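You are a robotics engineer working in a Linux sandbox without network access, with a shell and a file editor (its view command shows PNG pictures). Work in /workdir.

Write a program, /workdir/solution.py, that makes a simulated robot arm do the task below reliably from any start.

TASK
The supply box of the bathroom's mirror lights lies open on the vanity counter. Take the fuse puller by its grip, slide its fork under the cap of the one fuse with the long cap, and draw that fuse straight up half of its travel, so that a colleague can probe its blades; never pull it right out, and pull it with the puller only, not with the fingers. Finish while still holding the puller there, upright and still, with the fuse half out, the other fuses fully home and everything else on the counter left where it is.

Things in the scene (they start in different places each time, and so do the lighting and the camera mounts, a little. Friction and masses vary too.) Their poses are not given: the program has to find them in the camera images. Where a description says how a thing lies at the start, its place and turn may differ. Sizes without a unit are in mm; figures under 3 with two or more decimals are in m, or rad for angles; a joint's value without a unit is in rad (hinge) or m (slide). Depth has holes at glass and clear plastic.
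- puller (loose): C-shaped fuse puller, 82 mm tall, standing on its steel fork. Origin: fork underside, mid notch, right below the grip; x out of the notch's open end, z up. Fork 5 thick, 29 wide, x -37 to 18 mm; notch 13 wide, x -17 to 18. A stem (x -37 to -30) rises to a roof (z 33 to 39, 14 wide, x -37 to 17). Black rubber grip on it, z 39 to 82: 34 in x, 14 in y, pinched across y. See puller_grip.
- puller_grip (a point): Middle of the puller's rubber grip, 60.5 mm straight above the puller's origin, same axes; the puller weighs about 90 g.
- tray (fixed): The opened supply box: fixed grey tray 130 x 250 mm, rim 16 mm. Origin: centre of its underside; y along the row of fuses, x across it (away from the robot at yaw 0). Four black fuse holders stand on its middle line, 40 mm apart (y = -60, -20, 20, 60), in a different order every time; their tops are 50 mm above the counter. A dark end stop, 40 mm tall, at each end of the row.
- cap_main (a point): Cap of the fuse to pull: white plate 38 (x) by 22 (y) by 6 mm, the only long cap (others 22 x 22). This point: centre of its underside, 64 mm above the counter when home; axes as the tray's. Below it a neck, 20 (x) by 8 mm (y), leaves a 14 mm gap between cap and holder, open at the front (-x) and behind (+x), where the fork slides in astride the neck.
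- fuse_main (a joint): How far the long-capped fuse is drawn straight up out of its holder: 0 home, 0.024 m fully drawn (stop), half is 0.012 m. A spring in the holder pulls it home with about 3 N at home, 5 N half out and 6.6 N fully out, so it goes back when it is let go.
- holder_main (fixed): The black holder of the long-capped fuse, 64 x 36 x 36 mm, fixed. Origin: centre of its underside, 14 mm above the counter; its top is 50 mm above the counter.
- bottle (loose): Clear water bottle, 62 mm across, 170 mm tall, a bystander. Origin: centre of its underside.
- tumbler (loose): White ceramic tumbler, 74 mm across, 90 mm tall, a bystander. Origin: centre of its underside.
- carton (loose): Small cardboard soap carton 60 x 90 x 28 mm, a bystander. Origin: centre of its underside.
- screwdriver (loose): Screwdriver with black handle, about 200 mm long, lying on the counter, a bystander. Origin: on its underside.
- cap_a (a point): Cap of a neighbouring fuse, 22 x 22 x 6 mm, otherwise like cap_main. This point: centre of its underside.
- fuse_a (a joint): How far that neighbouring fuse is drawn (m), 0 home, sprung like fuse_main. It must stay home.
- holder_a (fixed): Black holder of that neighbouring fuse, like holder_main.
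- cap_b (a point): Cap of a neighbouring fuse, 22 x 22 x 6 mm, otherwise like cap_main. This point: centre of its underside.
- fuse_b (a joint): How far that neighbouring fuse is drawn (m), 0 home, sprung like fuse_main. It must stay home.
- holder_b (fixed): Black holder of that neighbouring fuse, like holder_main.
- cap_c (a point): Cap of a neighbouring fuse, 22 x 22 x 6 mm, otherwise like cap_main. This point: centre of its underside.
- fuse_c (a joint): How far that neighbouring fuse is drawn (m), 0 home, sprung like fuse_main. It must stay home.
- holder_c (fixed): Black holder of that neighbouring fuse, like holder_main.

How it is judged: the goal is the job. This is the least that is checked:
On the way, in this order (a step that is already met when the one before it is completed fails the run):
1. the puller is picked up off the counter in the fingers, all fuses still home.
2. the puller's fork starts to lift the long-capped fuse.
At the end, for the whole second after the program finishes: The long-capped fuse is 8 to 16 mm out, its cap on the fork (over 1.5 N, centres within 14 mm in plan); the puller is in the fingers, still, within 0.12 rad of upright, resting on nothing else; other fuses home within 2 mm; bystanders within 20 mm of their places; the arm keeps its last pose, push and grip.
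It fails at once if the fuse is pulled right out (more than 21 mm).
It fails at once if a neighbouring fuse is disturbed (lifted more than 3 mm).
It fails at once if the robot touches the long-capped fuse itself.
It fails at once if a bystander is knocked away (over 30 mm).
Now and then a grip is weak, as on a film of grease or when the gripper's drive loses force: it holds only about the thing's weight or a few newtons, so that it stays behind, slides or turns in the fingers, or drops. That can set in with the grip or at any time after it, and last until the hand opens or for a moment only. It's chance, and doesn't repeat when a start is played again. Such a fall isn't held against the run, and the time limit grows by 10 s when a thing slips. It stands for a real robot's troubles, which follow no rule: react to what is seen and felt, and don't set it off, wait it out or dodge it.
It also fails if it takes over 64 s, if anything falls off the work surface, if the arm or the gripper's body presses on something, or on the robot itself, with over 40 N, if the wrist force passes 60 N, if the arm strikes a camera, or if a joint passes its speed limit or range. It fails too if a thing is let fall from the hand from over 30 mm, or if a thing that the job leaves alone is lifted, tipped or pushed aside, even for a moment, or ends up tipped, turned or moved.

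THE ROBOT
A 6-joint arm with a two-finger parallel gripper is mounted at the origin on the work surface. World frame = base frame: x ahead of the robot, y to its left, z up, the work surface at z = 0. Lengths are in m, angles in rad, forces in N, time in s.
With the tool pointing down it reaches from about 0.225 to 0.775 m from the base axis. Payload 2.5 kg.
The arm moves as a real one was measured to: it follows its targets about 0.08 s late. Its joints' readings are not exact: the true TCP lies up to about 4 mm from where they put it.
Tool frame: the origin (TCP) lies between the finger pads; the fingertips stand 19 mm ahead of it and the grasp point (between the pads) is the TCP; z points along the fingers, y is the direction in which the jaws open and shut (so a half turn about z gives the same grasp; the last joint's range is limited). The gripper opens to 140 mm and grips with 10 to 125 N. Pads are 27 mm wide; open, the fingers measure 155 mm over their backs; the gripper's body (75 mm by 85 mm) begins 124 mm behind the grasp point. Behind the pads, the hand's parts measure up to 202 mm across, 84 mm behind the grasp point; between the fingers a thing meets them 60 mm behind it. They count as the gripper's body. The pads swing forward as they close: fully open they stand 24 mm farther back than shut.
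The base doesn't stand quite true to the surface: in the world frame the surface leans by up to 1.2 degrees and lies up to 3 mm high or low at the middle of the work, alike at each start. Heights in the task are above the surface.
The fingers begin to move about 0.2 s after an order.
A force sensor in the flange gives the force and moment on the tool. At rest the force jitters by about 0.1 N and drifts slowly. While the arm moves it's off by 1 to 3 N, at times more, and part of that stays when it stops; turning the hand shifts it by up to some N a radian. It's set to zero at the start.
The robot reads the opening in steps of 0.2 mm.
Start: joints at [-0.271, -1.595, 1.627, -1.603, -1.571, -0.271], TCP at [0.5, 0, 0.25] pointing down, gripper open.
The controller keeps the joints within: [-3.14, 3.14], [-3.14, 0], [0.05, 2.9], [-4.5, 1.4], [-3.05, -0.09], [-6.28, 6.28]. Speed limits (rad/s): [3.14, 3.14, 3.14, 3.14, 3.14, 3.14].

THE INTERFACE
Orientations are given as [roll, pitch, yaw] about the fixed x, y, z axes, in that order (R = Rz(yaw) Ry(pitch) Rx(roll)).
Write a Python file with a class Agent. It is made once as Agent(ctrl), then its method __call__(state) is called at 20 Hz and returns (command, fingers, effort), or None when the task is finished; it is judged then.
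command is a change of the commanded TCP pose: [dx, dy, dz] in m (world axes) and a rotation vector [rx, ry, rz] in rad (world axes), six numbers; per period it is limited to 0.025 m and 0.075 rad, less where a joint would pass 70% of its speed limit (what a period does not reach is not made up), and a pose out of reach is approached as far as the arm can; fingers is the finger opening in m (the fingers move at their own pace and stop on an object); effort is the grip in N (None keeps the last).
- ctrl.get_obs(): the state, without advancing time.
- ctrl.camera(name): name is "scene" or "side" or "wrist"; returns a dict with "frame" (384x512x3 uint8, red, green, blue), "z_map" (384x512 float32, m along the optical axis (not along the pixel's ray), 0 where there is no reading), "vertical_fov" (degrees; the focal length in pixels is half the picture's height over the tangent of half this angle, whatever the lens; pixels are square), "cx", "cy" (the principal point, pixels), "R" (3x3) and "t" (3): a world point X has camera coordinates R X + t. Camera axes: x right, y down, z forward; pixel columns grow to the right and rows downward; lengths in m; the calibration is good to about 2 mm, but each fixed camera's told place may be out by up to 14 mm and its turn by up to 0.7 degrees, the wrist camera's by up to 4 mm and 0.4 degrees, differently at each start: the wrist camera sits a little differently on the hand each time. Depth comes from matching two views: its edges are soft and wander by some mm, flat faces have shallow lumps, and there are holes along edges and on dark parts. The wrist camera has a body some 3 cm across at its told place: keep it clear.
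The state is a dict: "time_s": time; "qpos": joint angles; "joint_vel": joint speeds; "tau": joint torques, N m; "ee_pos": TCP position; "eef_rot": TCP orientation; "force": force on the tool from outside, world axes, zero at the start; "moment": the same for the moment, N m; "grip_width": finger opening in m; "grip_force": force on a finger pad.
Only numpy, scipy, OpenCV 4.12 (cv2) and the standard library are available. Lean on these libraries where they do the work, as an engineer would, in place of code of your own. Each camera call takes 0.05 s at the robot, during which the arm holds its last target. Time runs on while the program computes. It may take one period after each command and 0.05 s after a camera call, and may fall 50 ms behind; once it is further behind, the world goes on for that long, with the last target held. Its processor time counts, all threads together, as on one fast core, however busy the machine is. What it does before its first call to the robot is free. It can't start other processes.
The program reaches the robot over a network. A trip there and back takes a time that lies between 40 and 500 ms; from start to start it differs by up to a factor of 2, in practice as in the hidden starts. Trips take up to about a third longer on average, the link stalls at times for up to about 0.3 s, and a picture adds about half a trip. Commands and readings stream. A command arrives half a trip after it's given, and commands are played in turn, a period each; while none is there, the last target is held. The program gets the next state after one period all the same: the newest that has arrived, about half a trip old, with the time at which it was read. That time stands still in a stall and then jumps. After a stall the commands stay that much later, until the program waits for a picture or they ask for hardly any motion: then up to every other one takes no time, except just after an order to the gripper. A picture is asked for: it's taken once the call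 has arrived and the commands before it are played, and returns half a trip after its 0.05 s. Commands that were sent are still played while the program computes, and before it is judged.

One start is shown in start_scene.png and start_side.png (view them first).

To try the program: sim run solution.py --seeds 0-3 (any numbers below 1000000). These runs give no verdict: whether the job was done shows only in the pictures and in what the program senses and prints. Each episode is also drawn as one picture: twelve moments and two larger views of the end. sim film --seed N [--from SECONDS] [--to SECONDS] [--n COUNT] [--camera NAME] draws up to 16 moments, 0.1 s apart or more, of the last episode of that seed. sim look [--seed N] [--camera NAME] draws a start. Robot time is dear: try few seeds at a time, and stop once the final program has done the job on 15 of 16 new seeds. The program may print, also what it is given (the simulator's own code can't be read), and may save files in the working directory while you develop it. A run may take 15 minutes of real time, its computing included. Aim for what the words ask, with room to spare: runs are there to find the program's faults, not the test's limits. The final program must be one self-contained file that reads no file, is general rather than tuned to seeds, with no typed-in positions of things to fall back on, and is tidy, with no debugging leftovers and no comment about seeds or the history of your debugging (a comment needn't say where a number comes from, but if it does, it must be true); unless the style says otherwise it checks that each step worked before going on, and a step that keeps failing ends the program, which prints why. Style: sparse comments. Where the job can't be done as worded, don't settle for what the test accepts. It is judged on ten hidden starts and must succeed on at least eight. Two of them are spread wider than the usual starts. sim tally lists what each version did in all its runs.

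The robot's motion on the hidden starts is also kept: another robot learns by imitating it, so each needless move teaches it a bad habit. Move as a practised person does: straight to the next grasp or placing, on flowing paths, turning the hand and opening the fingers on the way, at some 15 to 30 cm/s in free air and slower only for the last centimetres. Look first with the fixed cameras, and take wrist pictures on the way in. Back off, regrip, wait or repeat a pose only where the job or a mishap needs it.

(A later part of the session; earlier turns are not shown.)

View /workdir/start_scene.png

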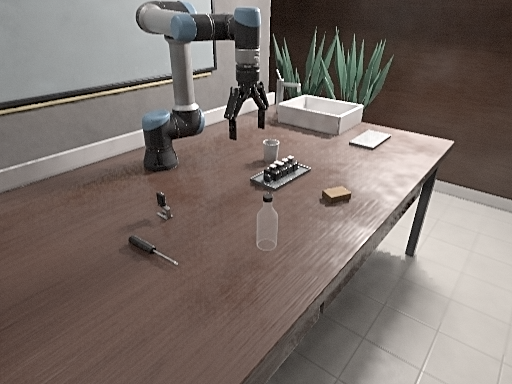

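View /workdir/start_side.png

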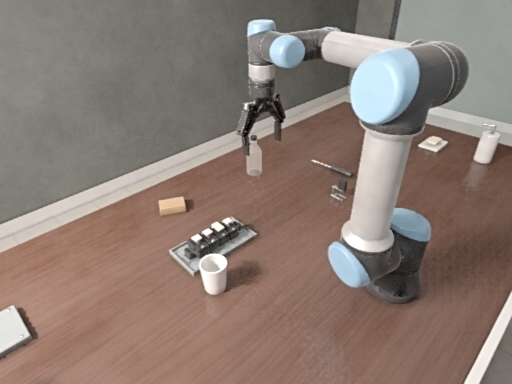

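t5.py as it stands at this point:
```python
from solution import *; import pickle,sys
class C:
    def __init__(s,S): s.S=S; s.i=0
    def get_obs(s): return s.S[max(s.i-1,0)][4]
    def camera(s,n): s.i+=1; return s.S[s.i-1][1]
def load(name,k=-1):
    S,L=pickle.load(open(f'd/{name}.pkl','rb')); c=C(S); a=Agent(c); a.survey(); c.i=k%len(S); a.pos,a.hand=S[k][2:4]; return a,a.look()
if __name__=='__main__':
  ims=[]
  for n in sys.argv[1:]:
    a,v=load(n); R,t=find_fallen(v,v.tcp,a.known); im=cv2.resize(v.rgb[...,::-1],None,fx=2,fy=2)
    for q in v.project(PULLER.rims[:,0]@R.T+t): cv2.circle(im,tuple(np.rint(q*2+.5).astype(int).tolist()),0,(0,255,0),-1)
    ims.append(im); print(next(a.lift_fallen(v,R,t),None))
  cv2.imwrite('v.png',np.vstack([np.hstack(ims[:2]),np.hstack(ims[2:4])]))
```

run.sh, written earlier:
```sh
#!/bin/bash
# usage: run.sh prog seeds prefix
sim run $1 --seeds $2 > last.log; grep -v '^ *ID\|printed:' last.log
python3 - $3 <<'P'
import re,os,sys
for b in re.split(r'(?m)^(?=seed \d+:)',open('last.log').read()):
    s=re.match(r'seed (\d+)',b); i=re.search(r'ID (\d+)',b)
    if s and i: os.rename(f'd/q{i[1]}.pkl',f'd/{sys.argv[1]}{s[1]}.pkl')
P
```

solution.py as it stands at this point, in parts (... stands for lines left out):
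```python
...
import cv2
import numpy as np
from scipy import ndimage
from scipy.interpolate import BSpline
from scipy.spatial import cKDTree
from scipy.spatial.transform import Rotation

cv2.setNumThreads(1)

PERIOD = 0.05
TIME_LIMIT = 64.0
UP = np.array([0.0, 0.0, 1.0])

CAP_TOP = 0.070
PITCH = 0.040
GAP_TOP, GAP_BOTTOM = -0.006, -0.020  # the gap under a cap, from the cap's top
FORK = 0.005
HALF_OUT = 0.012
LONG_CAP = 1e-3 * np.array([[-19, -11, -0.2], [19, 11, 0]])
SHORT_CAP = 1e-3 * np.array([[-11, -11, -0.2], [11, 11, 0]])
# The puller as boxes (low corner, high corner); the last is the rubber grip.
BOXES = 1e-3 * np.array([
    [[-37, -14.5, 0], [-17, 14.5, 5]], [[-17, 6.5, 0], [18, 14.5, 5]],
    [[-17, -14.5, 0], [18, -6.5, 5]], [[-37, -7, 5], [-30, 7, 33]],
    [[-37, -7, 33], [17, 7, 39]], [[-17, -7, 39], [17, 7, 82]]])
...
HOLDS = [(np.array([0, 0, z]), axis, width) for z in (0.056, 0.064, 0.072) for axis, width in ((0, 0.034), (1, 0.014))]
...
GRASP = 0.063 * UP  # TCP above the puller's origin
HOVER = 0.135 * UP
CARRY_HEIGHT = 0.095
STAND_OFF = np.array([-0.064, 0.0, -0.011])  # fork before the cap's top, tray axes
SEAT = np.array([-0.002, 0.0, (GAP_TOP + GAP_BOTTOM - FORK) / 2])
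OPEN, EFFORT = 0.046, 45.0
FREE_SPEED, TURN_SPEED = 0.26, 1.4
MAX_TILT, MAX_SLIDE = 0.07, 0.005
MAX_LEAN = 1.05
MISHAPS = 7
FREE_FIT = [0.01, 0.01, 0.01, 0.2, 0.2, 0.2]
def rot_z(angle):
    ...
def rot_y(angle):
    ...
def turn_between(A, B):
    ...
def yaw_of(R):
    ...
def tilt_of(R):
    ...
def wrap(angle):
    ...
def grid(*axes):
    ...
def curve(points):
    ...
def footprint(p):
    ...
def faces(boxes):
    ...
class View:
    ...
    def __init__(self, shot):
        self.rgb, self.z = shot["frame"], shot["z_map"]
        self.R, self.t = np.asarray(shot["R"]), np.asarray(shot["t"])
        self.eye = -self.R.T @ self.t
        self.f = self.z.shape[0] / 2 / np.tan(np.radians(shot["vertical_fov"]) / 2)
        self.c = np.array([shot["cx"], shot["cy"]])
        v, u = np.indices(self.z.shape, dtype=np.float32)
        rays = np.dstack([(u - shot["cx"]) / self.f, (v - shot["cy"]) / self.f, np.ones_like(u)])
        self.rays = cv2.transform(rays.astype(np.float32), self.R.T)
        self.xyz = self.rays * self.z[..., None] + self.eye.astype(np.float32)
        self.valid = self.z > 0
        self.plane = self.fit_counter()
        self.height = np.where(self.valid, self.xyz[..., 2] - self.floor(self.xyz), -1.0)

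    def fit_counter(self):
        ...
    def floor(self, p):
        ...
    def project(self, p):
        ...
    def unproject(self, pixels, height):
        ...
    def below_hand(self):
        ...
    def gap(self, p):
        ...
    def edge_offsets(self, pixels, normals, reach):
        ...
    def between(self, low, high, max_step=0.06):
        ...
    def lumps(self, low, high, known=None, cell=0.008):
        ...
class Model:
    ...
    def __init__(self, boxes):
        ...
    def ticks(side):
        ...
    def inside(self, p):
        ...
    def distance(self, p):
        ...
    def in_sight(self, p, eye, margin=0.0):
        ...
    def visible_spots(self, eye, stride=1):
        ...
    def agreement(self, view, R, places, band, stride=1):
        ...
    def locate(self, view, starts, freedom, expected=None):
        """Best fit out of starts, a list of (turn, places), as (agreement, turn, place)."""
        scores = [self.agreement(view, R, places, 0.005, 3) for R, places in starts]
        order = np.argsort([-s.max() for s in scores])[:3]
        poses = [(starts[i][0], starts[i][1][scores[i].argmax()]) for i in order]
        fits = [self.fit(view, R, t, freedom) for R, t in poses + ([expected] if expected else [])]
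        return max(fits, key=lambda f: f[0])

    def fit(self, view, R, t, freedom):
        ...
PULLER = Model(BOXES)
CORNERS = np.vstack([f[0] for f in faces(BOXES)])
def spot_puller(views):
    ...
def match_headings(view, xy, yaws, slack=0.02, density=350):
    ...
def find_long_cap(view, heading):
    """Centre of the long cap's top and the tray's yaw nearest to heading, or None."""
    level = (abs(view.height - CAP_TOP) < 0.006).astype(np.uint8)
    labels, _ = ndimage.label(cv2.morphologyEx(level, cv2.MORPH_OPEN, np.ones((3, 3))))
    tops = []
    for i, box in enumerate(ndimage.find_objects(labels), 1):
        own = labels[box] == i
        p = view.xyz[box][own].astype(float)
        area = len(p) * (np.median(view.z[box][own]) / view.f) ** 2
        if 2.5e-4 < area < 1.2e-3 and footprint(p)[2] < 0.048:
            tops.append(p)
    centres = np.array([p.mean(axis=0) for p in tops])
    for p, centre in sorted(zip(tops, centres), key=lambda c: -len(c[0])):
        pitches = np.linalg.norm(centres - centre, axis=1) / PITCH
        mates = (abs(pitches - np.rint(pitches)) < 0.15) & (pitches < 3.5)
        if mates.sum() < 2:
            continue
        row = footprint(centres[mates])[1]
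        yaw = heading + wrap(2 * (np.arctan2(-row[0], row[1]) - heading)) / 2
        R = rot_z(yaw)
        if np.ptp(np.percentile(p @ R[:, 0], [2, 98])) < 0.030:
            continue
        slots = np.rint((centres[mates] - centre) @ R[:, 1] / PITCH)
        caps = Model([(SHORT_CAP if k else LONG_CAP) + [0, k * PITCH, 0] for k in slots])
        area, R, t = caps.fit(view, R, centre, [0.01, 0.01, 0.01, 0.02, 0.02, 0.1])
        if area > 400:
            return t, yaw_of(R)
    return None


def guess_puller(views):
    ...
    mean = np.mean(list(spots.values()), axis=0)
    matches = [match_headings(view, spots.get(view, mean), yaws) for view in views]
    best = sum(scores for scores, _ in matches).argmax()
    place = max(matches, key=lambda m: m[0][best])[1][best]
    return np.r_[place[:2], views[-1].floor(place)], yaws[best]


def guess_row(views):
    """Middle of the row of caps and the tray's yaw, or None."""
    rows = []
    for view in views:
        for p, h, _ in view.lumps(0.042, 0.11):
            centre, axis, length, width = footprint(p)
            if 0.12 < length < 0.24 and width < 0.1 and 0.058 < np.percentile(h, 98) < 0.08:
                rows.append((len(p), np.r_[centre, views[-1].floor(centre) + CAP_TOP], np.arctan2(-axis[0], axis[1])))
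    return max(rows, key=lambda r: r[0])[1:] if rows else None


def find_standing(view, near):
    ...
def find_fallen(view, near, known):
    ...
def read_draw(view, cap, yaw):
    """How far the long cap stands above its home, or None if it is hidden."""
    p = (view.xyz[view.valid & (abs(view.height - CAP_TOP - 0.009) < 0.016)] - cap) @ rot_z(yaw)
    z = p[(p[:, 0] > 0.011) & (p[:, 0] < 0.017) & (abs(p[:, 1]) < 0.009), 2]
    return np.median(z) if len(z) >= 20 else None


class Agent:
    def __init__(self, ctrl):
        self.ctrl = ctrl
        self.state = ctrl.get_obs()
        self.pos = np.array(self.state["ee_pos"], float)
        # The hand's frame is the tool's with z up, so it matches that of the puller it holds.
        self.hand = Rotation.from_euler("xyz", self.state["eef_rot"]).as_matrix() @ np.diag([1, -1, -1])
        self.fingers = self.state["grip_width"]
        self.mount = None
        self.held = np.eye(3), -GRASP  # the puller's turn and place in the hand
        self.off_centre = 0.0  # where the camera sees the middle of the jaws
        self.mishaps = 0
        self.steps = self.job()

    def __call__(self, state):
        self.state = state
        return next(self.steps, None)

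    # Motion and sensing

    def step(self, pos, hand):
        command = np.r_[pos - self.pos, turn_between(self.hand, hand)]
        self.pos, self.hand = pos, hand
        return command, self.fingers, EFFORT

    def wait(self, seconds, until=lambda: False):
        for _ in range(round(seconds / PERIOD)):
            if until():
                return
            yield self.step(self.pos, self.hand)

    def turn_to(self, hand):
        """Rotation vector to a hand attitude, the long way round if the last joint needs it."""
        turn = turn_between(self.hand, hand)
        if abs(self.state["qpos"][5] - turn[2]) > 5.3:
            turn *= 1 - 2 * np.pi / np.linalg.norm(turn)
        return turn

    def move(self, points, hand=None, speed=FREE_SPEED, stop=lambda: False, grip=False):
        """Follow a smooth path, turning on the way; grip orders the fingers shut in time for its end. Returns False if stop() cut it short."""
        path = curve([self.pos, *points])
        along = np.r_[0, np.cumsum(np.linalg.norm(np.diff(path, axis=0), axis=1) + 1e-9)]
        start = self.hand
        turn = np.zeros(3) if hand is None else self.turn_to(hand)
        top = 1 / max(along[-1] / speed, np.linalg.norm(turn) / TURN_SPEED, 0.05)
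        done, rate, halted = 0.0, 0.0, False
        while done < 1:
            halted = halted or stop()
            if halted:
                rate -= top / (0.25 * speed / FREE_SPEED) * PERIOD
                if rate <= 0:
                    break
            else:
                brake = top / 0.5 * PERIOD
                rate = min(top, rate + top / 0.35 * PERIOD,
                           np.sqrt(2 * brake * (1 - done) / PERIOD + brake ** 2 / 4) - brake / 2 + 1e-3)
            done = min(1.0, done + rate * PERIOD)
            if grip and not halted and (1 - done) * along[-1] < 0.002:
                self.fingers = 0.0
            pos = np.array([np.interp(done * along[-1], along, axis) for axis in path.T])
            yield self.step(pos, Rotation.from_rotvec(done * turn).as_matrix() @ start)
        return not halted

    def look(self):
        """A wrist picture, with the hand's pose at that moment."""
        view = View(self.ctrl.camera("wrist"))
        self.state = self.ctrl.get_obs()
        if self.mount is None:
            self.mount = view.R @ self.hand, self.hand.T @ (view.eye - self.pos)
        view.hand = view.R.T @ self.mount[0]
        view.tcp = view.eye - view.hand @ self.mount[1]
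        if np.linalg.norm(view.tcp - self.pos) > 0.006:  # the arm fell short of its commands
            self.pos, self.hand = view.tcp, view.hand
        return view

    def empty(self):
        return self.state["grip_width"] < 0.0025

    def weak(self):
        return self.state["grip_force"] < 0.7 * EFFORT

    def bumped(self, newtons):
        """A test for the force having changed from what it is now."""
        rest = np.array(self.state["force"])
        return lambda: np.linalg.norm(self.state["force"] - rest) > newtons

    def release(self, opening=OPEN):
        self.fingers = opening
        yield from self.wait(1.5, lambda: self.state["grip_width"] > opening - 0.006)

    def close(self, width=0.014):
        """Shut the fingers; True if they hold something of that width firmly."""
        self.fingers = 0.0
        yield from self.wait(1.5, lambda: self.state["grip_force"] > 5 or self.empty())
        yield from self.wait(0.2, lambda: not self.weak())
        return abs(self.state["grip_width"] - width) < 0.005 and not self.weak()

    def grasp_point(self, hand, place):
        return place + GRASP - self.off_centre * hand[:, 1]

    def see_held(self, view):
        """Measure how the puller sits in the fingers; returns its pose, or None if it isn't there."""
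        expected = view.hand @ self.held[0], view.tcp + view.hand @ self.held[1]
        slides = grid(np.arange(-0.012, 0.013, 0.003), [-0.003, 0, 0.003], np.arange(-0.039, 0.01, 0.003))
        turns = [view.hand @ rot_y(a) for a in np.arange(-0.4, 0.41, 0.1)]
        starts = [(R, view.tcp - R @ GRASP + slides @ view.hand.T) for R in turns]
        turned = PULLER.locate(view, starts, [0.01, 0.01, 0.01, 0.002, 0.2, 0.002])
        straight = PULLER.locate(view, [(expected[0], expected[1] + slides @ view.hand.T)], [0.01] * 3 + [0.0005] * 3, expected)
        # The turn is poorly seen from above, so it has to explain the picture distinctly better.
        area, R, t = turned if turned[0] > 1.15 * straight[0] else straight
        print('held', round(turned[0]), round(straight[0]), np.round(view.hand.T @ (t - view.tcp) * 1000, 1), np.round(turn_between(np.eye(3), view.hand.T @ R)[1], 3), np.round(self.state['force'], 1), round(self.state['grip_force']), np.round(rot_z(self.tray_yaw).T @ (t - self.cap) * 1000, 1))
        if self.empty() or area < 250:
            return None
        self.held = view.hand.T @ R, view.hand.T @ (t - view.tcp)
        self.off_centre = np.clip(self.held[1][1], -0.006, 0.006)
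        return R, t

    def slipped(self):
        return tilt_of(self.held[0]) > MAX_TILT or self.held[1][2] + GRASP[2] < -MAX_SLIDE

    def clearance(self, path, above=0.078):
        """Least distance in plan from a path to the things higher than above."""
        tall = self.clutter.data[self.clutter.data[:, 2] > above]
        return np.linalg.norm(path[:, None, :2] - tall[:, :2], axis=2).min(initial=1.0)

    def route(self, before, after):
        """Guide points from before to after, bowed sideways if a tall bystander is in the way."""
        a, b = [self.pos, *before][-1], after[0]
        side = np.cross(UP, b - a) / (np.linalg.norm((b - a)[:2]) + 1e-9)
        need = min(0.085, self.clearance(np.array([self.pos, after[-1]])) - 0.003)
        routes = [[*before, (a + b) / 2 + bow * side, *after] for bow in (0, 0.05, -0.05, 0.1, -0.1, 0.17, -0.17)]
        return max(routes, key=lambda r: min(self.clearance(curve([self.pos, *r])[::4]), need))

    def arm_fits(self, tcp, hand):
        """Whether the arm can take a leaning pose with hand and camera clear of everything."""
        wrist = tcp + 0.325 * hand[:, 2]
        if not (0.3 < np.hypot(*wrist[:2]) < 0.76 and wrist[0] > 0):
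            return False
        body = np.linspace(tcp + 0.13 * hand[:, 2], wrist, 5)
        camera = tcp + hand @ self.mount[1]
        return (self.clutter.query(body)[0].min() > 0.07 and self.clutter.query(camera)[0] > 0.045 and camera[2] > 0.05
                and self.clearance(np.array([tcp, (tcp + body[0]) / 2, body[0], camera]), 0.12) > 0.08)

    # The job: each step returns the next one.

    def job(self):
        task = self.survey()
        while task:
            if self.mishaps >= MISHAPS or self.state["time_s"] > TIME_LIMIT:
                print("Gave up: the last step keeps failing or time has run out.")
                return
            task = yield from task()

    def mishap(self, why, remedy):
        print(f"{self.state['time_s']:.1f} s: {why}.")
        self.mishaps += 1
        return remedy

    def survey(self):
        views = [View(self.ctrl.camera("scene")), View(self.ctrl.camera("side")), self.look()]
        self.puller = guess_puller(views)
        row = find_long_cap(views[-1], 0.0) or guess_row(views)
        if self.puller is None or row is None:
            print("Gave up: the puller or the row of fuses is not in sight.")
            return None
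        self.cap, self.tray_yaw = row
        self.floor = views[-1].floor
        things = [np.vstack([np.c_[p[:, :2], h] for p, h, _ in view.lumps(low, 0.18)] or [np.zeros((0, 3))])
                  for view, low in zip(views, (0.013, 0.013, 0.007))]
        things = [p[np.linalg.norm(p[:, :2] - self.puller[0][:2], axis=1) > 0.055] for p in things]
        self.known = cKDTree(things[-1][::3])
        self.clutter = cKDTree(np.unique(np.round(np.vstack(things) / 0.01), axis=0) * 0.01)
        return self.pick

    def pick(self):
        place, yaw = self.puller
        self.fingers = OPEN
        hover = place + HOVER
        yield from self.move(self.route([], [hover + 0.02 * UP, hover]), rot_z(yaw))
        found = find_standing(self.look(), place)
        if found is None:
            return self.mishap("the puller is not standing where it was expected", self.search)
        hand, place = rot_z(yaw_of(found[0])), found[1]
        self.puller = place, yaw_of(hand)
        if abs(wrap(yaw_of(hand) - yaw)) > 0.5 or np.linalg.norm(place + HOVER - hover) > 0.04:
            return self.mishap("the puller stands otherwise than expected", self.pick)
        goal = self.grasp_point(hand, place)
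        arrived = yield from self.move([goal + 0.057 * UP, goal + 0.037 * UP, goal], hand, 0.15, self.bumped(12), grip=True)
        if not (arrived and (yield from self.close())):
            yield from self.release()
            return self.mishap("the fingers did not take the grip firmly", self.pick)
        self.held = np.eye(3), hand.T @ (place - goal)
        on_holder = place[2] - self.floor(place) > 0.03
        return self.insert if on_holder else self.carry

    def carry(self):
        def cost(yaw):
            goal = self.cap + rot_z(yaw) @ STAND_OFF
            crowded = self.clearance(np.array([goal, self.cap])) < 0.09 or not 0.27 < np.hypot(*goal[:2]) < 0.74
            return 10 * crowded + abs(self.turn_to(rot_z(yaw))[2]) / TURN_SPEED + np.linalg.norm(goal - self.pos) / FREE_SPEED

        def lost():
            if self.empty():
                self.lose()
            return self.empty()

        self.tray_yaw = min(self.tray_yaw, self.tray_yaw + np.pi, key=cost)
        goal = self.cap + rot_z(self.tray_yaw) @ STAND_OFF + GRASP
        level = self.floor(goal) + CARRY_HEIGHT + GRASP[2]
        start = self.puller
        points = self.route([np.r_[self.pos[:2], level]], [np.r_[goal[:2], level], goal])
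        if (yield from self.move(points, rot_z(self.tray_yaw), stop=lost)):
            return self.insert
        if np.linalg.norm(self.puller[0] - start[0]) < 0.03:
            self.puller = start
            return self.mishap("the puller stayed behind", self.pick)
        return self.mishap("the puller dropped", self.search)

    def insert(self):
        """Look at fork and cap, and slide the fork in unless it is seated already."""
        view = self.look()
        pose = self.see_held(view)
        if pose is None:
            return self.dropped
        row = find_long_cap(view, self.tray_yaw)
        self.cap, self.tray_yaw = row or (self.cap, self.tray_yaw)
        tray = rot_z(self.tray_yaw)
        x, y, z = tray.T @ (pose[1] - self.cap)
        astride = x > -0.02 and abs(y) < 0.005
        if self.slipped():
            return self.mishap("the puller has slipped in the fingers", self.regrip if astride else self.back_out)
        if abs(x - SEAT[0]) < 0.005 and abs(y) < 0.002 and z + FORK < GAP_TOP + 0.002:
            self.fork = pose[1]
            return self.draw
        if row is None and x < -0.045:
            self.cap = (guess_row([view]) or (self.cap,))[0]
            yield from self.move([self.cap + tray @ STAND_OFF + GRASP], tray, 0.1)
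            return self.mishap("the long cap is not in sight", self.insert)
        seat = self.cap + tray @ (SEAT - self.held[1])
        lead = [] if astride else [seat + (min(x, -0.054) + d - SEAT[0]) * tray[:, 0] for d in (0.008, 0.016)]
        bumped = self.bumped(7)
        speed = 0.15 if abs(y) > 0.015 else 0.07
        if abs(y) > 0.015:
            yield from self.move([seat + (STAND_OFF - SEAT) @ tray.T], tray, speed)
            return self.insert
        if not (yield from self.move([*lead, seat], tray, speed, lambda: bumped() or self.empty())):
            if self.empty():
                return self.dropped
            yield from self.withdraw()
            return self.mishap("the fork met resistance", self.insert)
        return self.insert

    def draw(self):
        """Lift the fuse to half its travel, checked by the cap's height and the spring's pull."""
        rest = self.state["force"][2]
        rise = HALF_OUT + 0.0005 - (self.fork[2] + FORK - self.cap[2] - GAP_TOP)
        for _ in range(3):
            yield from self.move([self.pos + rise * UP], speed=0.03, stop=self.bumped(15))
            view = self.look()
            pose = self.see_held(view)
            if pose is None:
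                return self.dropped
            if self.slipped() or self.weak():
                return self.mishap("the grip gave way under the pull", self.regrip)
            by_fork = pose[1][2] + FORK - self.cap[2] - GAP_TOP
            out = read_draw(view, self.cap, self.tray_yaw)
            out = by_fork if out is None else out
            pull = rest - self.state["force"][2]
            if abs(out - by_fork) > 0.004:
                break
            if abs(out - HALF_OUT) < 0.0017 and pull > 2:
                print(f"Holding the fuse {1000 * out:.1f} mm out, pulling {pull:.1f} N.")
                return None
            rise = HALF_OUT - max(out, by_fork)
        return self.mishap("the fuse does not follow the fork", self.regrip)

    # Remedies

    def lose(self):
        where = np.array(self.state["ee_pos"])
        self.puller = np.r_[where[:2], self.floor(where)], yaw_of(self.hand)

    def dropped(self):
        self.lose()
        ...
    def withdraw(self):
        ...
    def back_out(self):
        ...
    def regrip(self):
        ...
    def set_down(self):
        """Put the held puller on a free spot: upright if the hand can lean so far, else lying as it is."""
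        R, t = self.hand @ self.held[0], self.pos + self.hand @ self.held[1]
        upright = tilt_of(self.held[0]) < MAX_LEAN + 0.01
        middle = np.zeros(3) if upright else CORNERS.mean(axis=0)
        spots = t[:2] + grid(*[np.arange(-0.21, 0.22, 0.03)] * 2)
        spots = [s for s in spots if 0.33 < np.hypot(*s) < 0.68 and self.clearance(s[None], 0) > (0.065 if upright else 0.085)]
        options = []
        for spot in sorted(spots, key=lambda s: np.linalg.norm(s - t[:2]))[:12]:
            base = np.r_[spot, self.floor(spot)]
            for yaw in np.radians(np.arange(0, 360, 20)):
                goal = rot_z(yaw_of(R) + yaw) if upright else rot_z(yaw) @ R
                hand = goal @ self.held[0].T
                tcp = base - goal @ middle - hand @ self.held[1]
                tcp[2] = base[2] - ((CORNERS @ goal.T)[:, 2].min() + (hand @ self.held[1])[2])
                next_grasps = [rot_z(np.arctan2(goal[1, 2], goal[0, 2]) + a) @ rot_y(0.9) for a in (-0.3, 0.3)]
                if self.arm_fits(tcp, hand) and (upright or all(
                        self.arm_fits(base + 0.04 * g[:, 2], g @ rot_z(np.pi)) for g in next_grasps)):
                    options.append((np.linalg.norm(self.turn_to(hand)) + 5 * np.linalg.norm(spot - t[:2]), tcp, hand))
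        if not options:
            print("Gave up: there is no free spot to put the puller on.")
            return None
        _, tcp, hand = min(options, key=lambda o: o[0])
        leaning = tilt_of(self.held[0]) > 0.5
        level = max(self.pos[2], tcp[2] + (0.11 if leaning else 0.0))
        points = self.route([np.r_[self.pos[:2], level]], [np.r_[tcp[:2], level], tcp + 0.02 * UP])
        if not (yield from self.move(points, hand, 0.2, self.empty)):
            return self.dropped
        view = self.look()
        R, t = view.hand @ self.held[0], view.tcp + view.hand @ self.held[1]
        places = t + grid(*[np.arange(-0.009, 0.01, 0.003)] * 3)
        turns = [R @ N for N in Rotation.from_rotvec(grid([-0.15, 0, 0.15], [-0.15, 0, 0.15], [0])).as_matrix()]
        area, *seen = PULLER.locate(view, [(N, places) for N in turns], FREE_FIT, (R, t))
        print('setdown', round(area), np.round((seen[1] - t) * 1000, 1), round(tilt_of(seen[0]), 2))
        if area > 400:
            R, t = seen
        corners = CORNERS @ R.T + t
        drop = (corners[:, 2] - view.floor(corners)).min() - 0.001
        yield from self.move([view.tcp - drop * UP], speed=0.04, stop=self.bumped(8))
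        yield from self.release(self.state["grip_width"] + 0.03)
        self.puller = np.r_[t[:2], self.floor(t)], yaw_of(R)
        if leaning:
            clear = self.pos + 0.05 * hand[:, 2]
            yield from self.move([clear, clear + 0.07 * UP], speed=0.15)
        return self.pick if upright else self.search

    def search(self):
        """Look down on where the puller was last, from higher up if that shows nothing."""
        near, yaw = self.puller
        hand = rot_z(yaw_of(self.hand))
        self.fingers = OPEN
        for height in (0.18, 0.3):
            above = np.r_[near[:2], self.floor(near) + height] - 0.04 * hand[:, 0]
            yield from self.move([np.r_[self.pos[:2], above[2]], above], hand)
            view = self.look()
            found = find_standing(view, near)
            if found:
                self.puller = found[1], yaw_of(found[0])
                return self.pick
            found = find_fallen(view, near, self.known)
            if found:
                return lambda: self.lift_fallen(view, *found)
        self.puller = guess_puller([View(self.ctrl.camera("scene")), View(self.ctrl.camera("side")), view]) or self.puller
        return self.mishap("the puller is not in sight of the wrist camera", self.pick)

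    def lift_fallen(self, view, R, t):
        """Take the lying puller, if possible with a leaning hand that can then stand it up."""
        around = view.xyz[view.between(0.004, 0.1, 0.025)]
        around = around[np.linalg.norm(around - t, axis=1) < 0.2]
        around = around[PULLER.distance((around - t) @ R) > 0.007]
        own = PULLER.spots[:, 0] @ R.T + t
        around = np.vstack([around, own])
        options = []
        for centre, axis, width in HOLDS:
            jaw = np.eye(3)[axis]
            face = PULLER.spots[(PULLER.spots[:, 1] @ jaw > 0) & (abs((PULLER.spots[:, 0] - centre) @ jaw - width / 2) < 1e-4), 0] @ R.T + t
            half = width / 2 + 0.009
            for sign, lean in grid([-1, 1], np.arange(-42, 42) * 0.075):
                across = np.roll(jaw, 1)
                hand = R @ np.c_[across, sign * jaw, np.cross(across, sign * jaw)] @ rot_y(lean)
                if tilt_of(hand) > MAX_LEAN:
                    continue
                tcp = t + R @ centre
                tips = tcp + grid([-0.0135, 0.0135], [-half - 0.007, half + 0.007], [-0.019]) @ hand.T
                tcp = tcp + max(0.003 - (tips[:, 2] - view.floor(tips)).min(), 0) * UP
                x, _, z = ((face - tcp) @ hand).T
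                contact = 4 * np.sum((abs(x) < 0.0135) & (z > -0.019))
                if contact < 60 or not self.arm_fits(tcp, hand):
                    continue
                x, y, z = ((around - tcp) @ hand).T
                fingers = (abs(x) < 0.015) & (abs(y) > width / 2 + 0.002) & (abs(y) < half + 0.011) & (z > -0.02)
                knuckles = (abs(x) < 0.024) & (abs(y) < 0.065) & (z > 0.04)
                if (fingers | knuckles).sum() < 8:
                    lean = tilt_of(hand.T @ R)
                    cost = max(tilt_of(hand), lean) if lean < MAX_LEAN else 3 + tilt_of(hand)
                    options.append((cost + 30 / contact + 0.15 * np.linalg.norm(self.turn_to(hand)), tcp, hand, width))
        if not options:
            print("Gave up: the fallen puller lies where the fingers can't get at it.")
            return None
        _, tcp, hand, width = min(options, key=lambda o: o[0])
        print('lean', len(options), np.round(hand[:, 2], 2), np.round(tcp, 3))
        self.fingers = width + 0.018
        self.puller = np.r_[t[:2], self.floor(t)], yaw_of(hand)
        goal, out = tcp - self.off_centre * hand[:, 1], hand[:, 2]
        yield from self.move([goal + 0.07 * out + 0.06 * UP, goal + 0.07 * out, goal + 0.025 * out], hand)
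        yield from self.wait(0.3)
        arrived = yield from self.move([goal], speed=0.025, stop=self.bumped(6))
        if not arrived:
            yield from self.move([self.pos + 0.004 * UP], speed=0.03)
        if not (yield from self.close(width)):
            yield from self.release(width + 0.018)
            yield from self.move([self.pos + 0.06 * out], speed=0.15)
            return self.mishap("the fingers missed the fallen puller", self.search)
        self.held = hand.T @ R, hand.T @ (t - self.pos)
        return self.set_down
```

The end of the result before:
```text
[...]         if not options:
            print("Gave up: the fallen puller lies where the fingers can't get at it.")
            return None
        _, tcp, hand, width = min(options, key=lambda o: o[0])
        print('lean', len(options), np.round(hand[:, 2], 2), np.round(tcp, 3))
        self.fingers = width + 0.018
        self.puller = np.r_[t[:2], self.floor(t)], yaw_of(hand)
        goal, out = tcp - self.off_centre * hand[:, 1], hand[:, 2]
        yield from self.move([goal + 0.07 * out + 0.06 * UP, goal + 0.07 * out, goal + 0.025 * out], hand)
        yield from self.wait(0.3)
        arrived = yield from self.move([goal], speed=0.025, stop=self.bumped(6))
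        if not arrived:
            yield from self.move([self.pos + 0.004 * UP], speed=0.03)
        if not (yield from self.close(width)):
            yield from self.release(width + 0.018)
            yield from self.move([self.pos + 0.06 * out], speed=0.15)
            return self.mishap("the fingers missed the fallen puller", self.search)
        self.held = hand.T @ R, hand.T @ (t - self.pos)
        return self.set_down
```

```bash
cd /workdir; cp solution.py v2.py; python3 - <<'E'
import re
t=open('solution.py').read()
def rep(a,b):
    global t
    assert a in t,a
    t=t.replace(a,b)
t=re.sub(r"(?m)^ *print\('.*\n","",t)
rep("TIME_LIMIT = 64.0","TIME_LIMIT, SLIP_ALLOWANCE = 64.0, 10.0")
rep('self.state["time_s"] > TIME_LIMIT:','self.state["time_s"] > TIME_LIMIT + SLIP_ALLOWANCE * bool(self.mishaps):')
rep('''                print("Gave up: the last step keeps failing or time has run out.")''','''                print("Gave up:", "too many steps failed." if self.mishaps >= MISHAPS else "out of time.")''')
rep("PITCH = 0.040","SPACING = 0.040"); t=t.replace("PITCH","SPACING")
rep("        self.rays = cv2.transform(rays.astype(np.float32), self.R.T)\n        self.xyz = self.rays *","        self.xyz = cv2.transform(rays.astype(np.float32), self.R.T) *")
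rep("        self.valid = self.z > 0\n","        self.valid = self.z > 0\n        self.tcp = self.hand = None  # set for wrist pictures\n")
rep("if 2.5e-4 < area < 1.2e-3 and footprint(p)[2] < 0.048:","if 2.5e-4 < area < 1.2e-3 and footprint(p)[2] < 0.048 and footprint(p)[3] > 0.013:")
rep("""        \"\"\"Follow a smooth path, turning on the way; grip orders the fingers shut in time for its end. Returns False if stop() cut it short.\"\"\"""",
"""        \"\"\"Follow a smooth path, turning on the way; False if stop() cut it short.

        With grip, the fingers are ordered shut so that they start to move on arrival.
        \"\"\"""")
a=t.index("    def see_held"); b=t.index("    def clearance")
t=t[:a]+'''    def see_held(self, view):
        """Measure how the puller sits in the fingers; returns the place of its fork."""
        R, t = view.hand @ self.held[0], view.tcp + view.hand @ self.held[1]
        slides = grid(np.arange(-0.012, 0.013, 0.003), [-0.003, 0, 0.003], np.arange(-0.039, 0.01, 0.003)) @ view.hand.T
        straight = PULLER.locate(view, [(R, t + slides)], [0.01] * 3 + [0.0005] * 3, (R, t))
        swing = 0.4 if straight[0] > 400 else 1.2
        turns = [view.hand @ rot_y(a) for a in np.arange(-swing, swing + 0.01, 0.1)]
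        turned = PULLER.locate(view, [(N, view.tcp - N @ GRASP + slides) for N in turns], [0.01] * 3 + [0.002, 0.2, 0.002])
        # A turn is poorly seen from above, so it has to explain the picture distinctly better.
        _, R, t = turned if turned[0] > 1.15 * straight[0] else straight
        offset = view.hand.T @ (t - view.tcp)
        if np.linalg.norm((t - self.cap)[:2]) > 0.04 and max(straight[0], turned[0]) > 400:
            self.off_centre = offset[1]  # only while no cap hides the tines
        offset[1] = self.off_centre
        self.held = view.hand.T @ R, offset
        return view.tcp + view.hand @ offset

    def slipped(self):
        x, _, z = self.held[1] + GRASP
        return tilt_of(self.held[0]) > MAX_TILT or z < -MAX_SLIDE or abs(x) > 2 * MAX_SLIDE

'''+t[b:]
rep("""        row = find_long_cap(views[-1], 0.0) or guess_row(views)
""","""        cap = find_long_cap(views[-1], 0.0)
        self.cap_seen = cap is not None
        row = cap or guess_row(views)
""")
rep("""        on_holder = place[2] - self.floor(place) > 0.03
        return self.insert if on_holder else self.carry
""","""        x, y, z = rot_z(self.tray_yaw).T @ (place - self.cap)
        under_cap = abs(x) < 0.045 and abs(y) < 0.02 and abs(z - GAP_BOTTOM) < 0.01
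        return self.insert if under_cap else self.carry
""")
rep("""            return 10 * crowded + abs(self.turn_to(rot_z(yaw))[2]) / TURN_SPEED + np.linalg.norm(goal - self.pos) / FREE_SPEED
""","""            seconds = abs(self.turn_to(rot_z(yaw))[2]) / TURN_SPEED + np.linalg.norm(goal - self.pos) / FREE_SPEED
            return seconds + 10 * crowded + 0.5 * (np.cos(yaw) < 0)
""")
rep("""        start = self.puller
""","""        level = max(level, self.pos[2] + 0.03)
        if not self.cap_seen:
            goal[2] = level
        start = self.puller
""")
a=t.index("    def insert"); b=t.index("    # Remedies")
t=t[:a]+'''    def insert(self):
        """Look at fork and cap, and move the fork on until it is seen to be seated."""
        for _ in range(4):
            view = self.look()
            if self.empty():
                return self.dropped
            fork = self.see_held(view)
            outside = np.linalg.norm((fork - self.cap)[:2]) > 0.04
            if outside:
                cap = find_long_cap(view, self.tray_yaw)
                self.cap_seen |= cap is not None
                self.cap, self.tray_yaw = cap or (self.cap, self.tray_yaw)
            tray = rot_z(self.tray_yaw)
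            x, y, z = tray.T @ (fork - self.cap)
            astride = x > -0.02 and abs(y) < 0.005
            if self.slipped():
                return self.mishap("the puller has slipped in the fingers", self.regrip if astride else self.back_out)
            if abs(x - SEAT[0]) < 0.005 and abs(y) < 0.002 and z + FORK < GAP_TOP + 0.002:
                return lambda: self.draw(GAP_TOP - z - FORK)
            if outside and cap is None:
                middle = (guess_row([view]) or (self.cap,))[0]
                yield from self.move([middle + tray @ STAND_OFF + GRASP + 0.04 * UP], tray, 0.15)
                continue
            if outside and (abs(y) > 0.015 or z > 0):
                goal = self.cap + tray @ (STAND_OFF - self.held[1])
                yield from self.move([np.r_[goal[:2], max(goal[2], self.pos[2])], goal], tray, 0.15)
                continue
            seat = self.cap + tray @ (SEAT - self.held[1])
            lead = [] if astride else [seat + (min(x, -0.054) + d - SEAT[0]) * tray[:, 0] for d in (0.008, 0.016)]
            bumped = self.bumped(7)
            if not (yield from self.move([*lead, seat], tray, 0.07, lambda: bumped() or self.empty())):
                if self.empty():
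                    return self.dropped
                yield from self.withdraw()
                return self.mishap("the fork met resistance", self.insert)
        return self.mishap("the fork is not seated under the long cap", self.insert)

    def draw(self, slack):
        """Lift the fuse to half its travel, checked by the cap's height and the spring's pull."""
        rest = self.state["force"][2]
        rise = slack + HALF_OUT + 0.0005
        for _ in range(3):
            yield from self.move([self.pos + rise * UP], speed=0.03, stop=self.bumped(15))
            view = self.look()
            if self.empty():
                return self.dropped
            by_fork = self.see_held(view)[2] + FORK - self.cap[2] - GAP_TOP
            if self.slipped() or self.weak():
                return self.mishap("the grip gave way under the pull", self.regrip)
            out = read_draw(view, self.cap, self.tray_yaw)
            out = by_fork if out is None else out
            pull = rest - self.state["force"][2]
            if abs(out - by_fork) > 0.004:
                break
            if abs(out - HALF_OUT) < 0.0017 and pull > 2:
                print(f"Holding the fuse {1000 * out:.1f} mm out, pulling {pull:.1f} N.")
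                return None
            rise = HALF_OUT - max(out, by_fork)
        return self.mishap("the fuse does not follow the fork", self.regrip)

'''+t[b:]
rep("""        level = max(self.pos[2], tcp[2] + (0.11 if leaning else 0.0))""","""        nearby = np.linalg.norm((tcp - self.pos)[:2]) < 0.1 and not leaning
        level = max(self.pos[2], tcp[2] + (0.045 if nearby else 0.11))""")
rep("""        return self.pick if upright else self.search""","""        return self.pick if upright else self.mishap("the puller had to be laid down elsewhere first", self.search)""")
rep("near, yaw = self.puller\n        hand = rot_z(yaw_of(self.hand))","near = self.puller[0]\n        hand = rot_z(yaw_of(self.hand))")
rep("""            face = PULLER.spots[(PULLER.spots[:, 1] @ jaw > 0) & (abs((PULLER.spots[:, 0] - centre) @ jaw - width / 2) < 1e-4), 0] @ R.T + t
""","""            face = own[(PULLER.spots[:, 1] @ jaw > 0) & (abs((PULLER.spots[:, 0] - centre) @ jaw - width / 2) < 1e-4)]
""")
rep("""                    lean = tilt_of(hand.T @ R)
                    cost = max(tilt_of(hand), lean) if lean < MAX_LEAN else 3 + tilt_of(hand)""","""                    final = tilt_of(hand.T @ R)
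                    cost = max(tilt_of(hand), final) if final < MAX_LEAN else 3 + tilt_of(hand)""")
rep("        yield from self.wait(0.3)\n","        yield from self.wait(0.6, lambda: np.linalg.norm(self.state[\"ee_pos\"] - self.pos) < 0.002)\n")
rep('as (agreement, turn, place)','as (score, turn, place)')
open('solution.py','w').write(t)
E
cat > t10.py <<'E'
from t5 import *
np.set_printoptions(precision=2,suppress=True,linewidth=220)
for n in [f'e{i}' for i in range(100,114)]:
    a,v=load(n,-3); print(n,a.cap_seen,end=' '); S=a.ctrl.S
    if np.cos(yaw_of(v.hand)-a.tray_yaw)<0: a.tray_yaw+=np.pi
    for k in (-3,-2,-1):
        a.ctrl.i=k%len(S); a.pos,a.hand=S[k][2:4]; v=a.look(); f=a.see_held(v); c=find_long_cap(v,a.tray_yaw)
        print(c is not None,a.slipped(),round(tilt_of(a.held[0]),3),end=' | ')
    print('q6 %.2f q1 %.2f yaw %.2f'%(S[-1][4]['qpos'][5],S[-1][4]['qpos'][0],yaw_of(v.hand)))
E
python3 t10.py; python3 -m pyflakes solution.py 2>/dev/null; awk 'length>130' solution.py
. inj.sh; inj "'t1',10,3,0.016,45" 14-14 c | grep -v drawn
(sed 's/cap = find_long_cap(views\[-1\], 0.0)/cap = None/; s/guess_row(views)$/guess_row(views[:2])/; s/self.puller = guess_puller(views)/self.puller = guess_puller(views[:2])/' solution.py; cat rec.py) > dev.py; ./run.sh dev.py 6-6 f | grep -v drawn; ./run.sh dev.py 15-15 f | grep -v drawn
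```

```text
e100 True False False 0.0 | False False 0.0 | False False 0.0 | q6 -2.81 q1 0.11 yaw 2.92
e101 True True False 0.006 | False False 0.006 | False False 0.006 | q6 2.91 q1 -0.11 yaw -3.02
e102 True True False 0.0 | False False 0.0 | False False 0.0 | q6 2.87 q1 -0.03 yaw -2.91
e103 True True False 0.0 | False False 0.0 | False False 0.0 | q6 -3.46 q1 -0.16 yaw -2.99
e104 True True False 0.0 | False False 0.0 | False False 0.0 | q6 0.12 q1 -0.09 yaw -0.21
e105 True True False 0.0 | False False 0.0 | False False 0.0 | q6 -2.81 q1 0.03 yaw 2.84
e106 True True False 0.0 | False False 0.0 | False False 0.0 | q6 2.84 q1 -0.21 yaw -3.05
e107 True True False 0.0 | False False 0.0 | False False 0.0 | q6 -0.26 q1 -0.06 yaw 0.20
e108 True True False 0.0 | False False 0.0 | False False 0.062 | q6 -3.44 q1 -0.24 yaw -3.08
e109 True True False 0.01 | False False 0.01 | False False 0.01 | q6 -0.17 q1 -0.07 yaw 0.11
e110 True True False 0.0 | False False 0.0 | False False 0.001 | q6 0.31 q1 0.05 yaw -0.26
e111 True True False 0.0 | False False 0.0 | False False 0.042 | q6 3.16 q1 -0.06 yaw 3.06
e112 True True False 0.0 | False False 0.0 | False False 0.001 | q6 0.20 q1 0.02 yaw -0.18
e113 True True False 0.0 | False False 0.0 | False False 0.0 | q6 -0.36 q1 -0.25 yaw 0.10
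seed 14: ran (9.62 s, 0.44 s of it while the program computed)
  peaks (forces smoothed over 0.04 s; joint_speed as a share of its limit): {'wrist_N': 2.24, 'joint_speed': 0.23}
    Traceback (most recent call last):
      File "/workdir/dev.py", line 898, in __call__
        try: r = super().__call__(st)
                 ~~~~~~~~~~~~~~~~^^^^
      File "/workdir/dev.py", line 455, in __call__
        return next(self.steps, None)
      File "/workdir/dev.py", line 594, in job
        task = yield from task()
                          ~~~~^^
      File "/workdir/dev.py", line 686, in <lambda>
        return lambda: self.draw(GAP_TOP - z - FORK)
                       ~~~~~~~~~^^^^^^^^^^^^^^^^^^^^
    TypeError: Agent.draw() takes 1 positional argument but 2 were given
    
1 run
seed 6: ran (14.52 s, 0.59 s of it while the program computed)
  peaks (forces smoothed over 0.04 s; joint_speed as a share of its limit): {'wrist_N': 6.66, 'joint_speed': 0.45}
    2.9 s: the puller stands otherwise than expected.
    Holding the fuse 11.6 mm out, pulling 6.0 N.
1 run
seed 15: ran (12.28 s, 0.41 s of it while the program computed)
  peaks (forces smoothed over 0.04 s; joint_speed as a share of its limit): {'wrist_N': 6.12, 'joint_speed': 0.29}
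    Holding the fuse 12.0 mm out, pulling 5.8 N.
1 run
```

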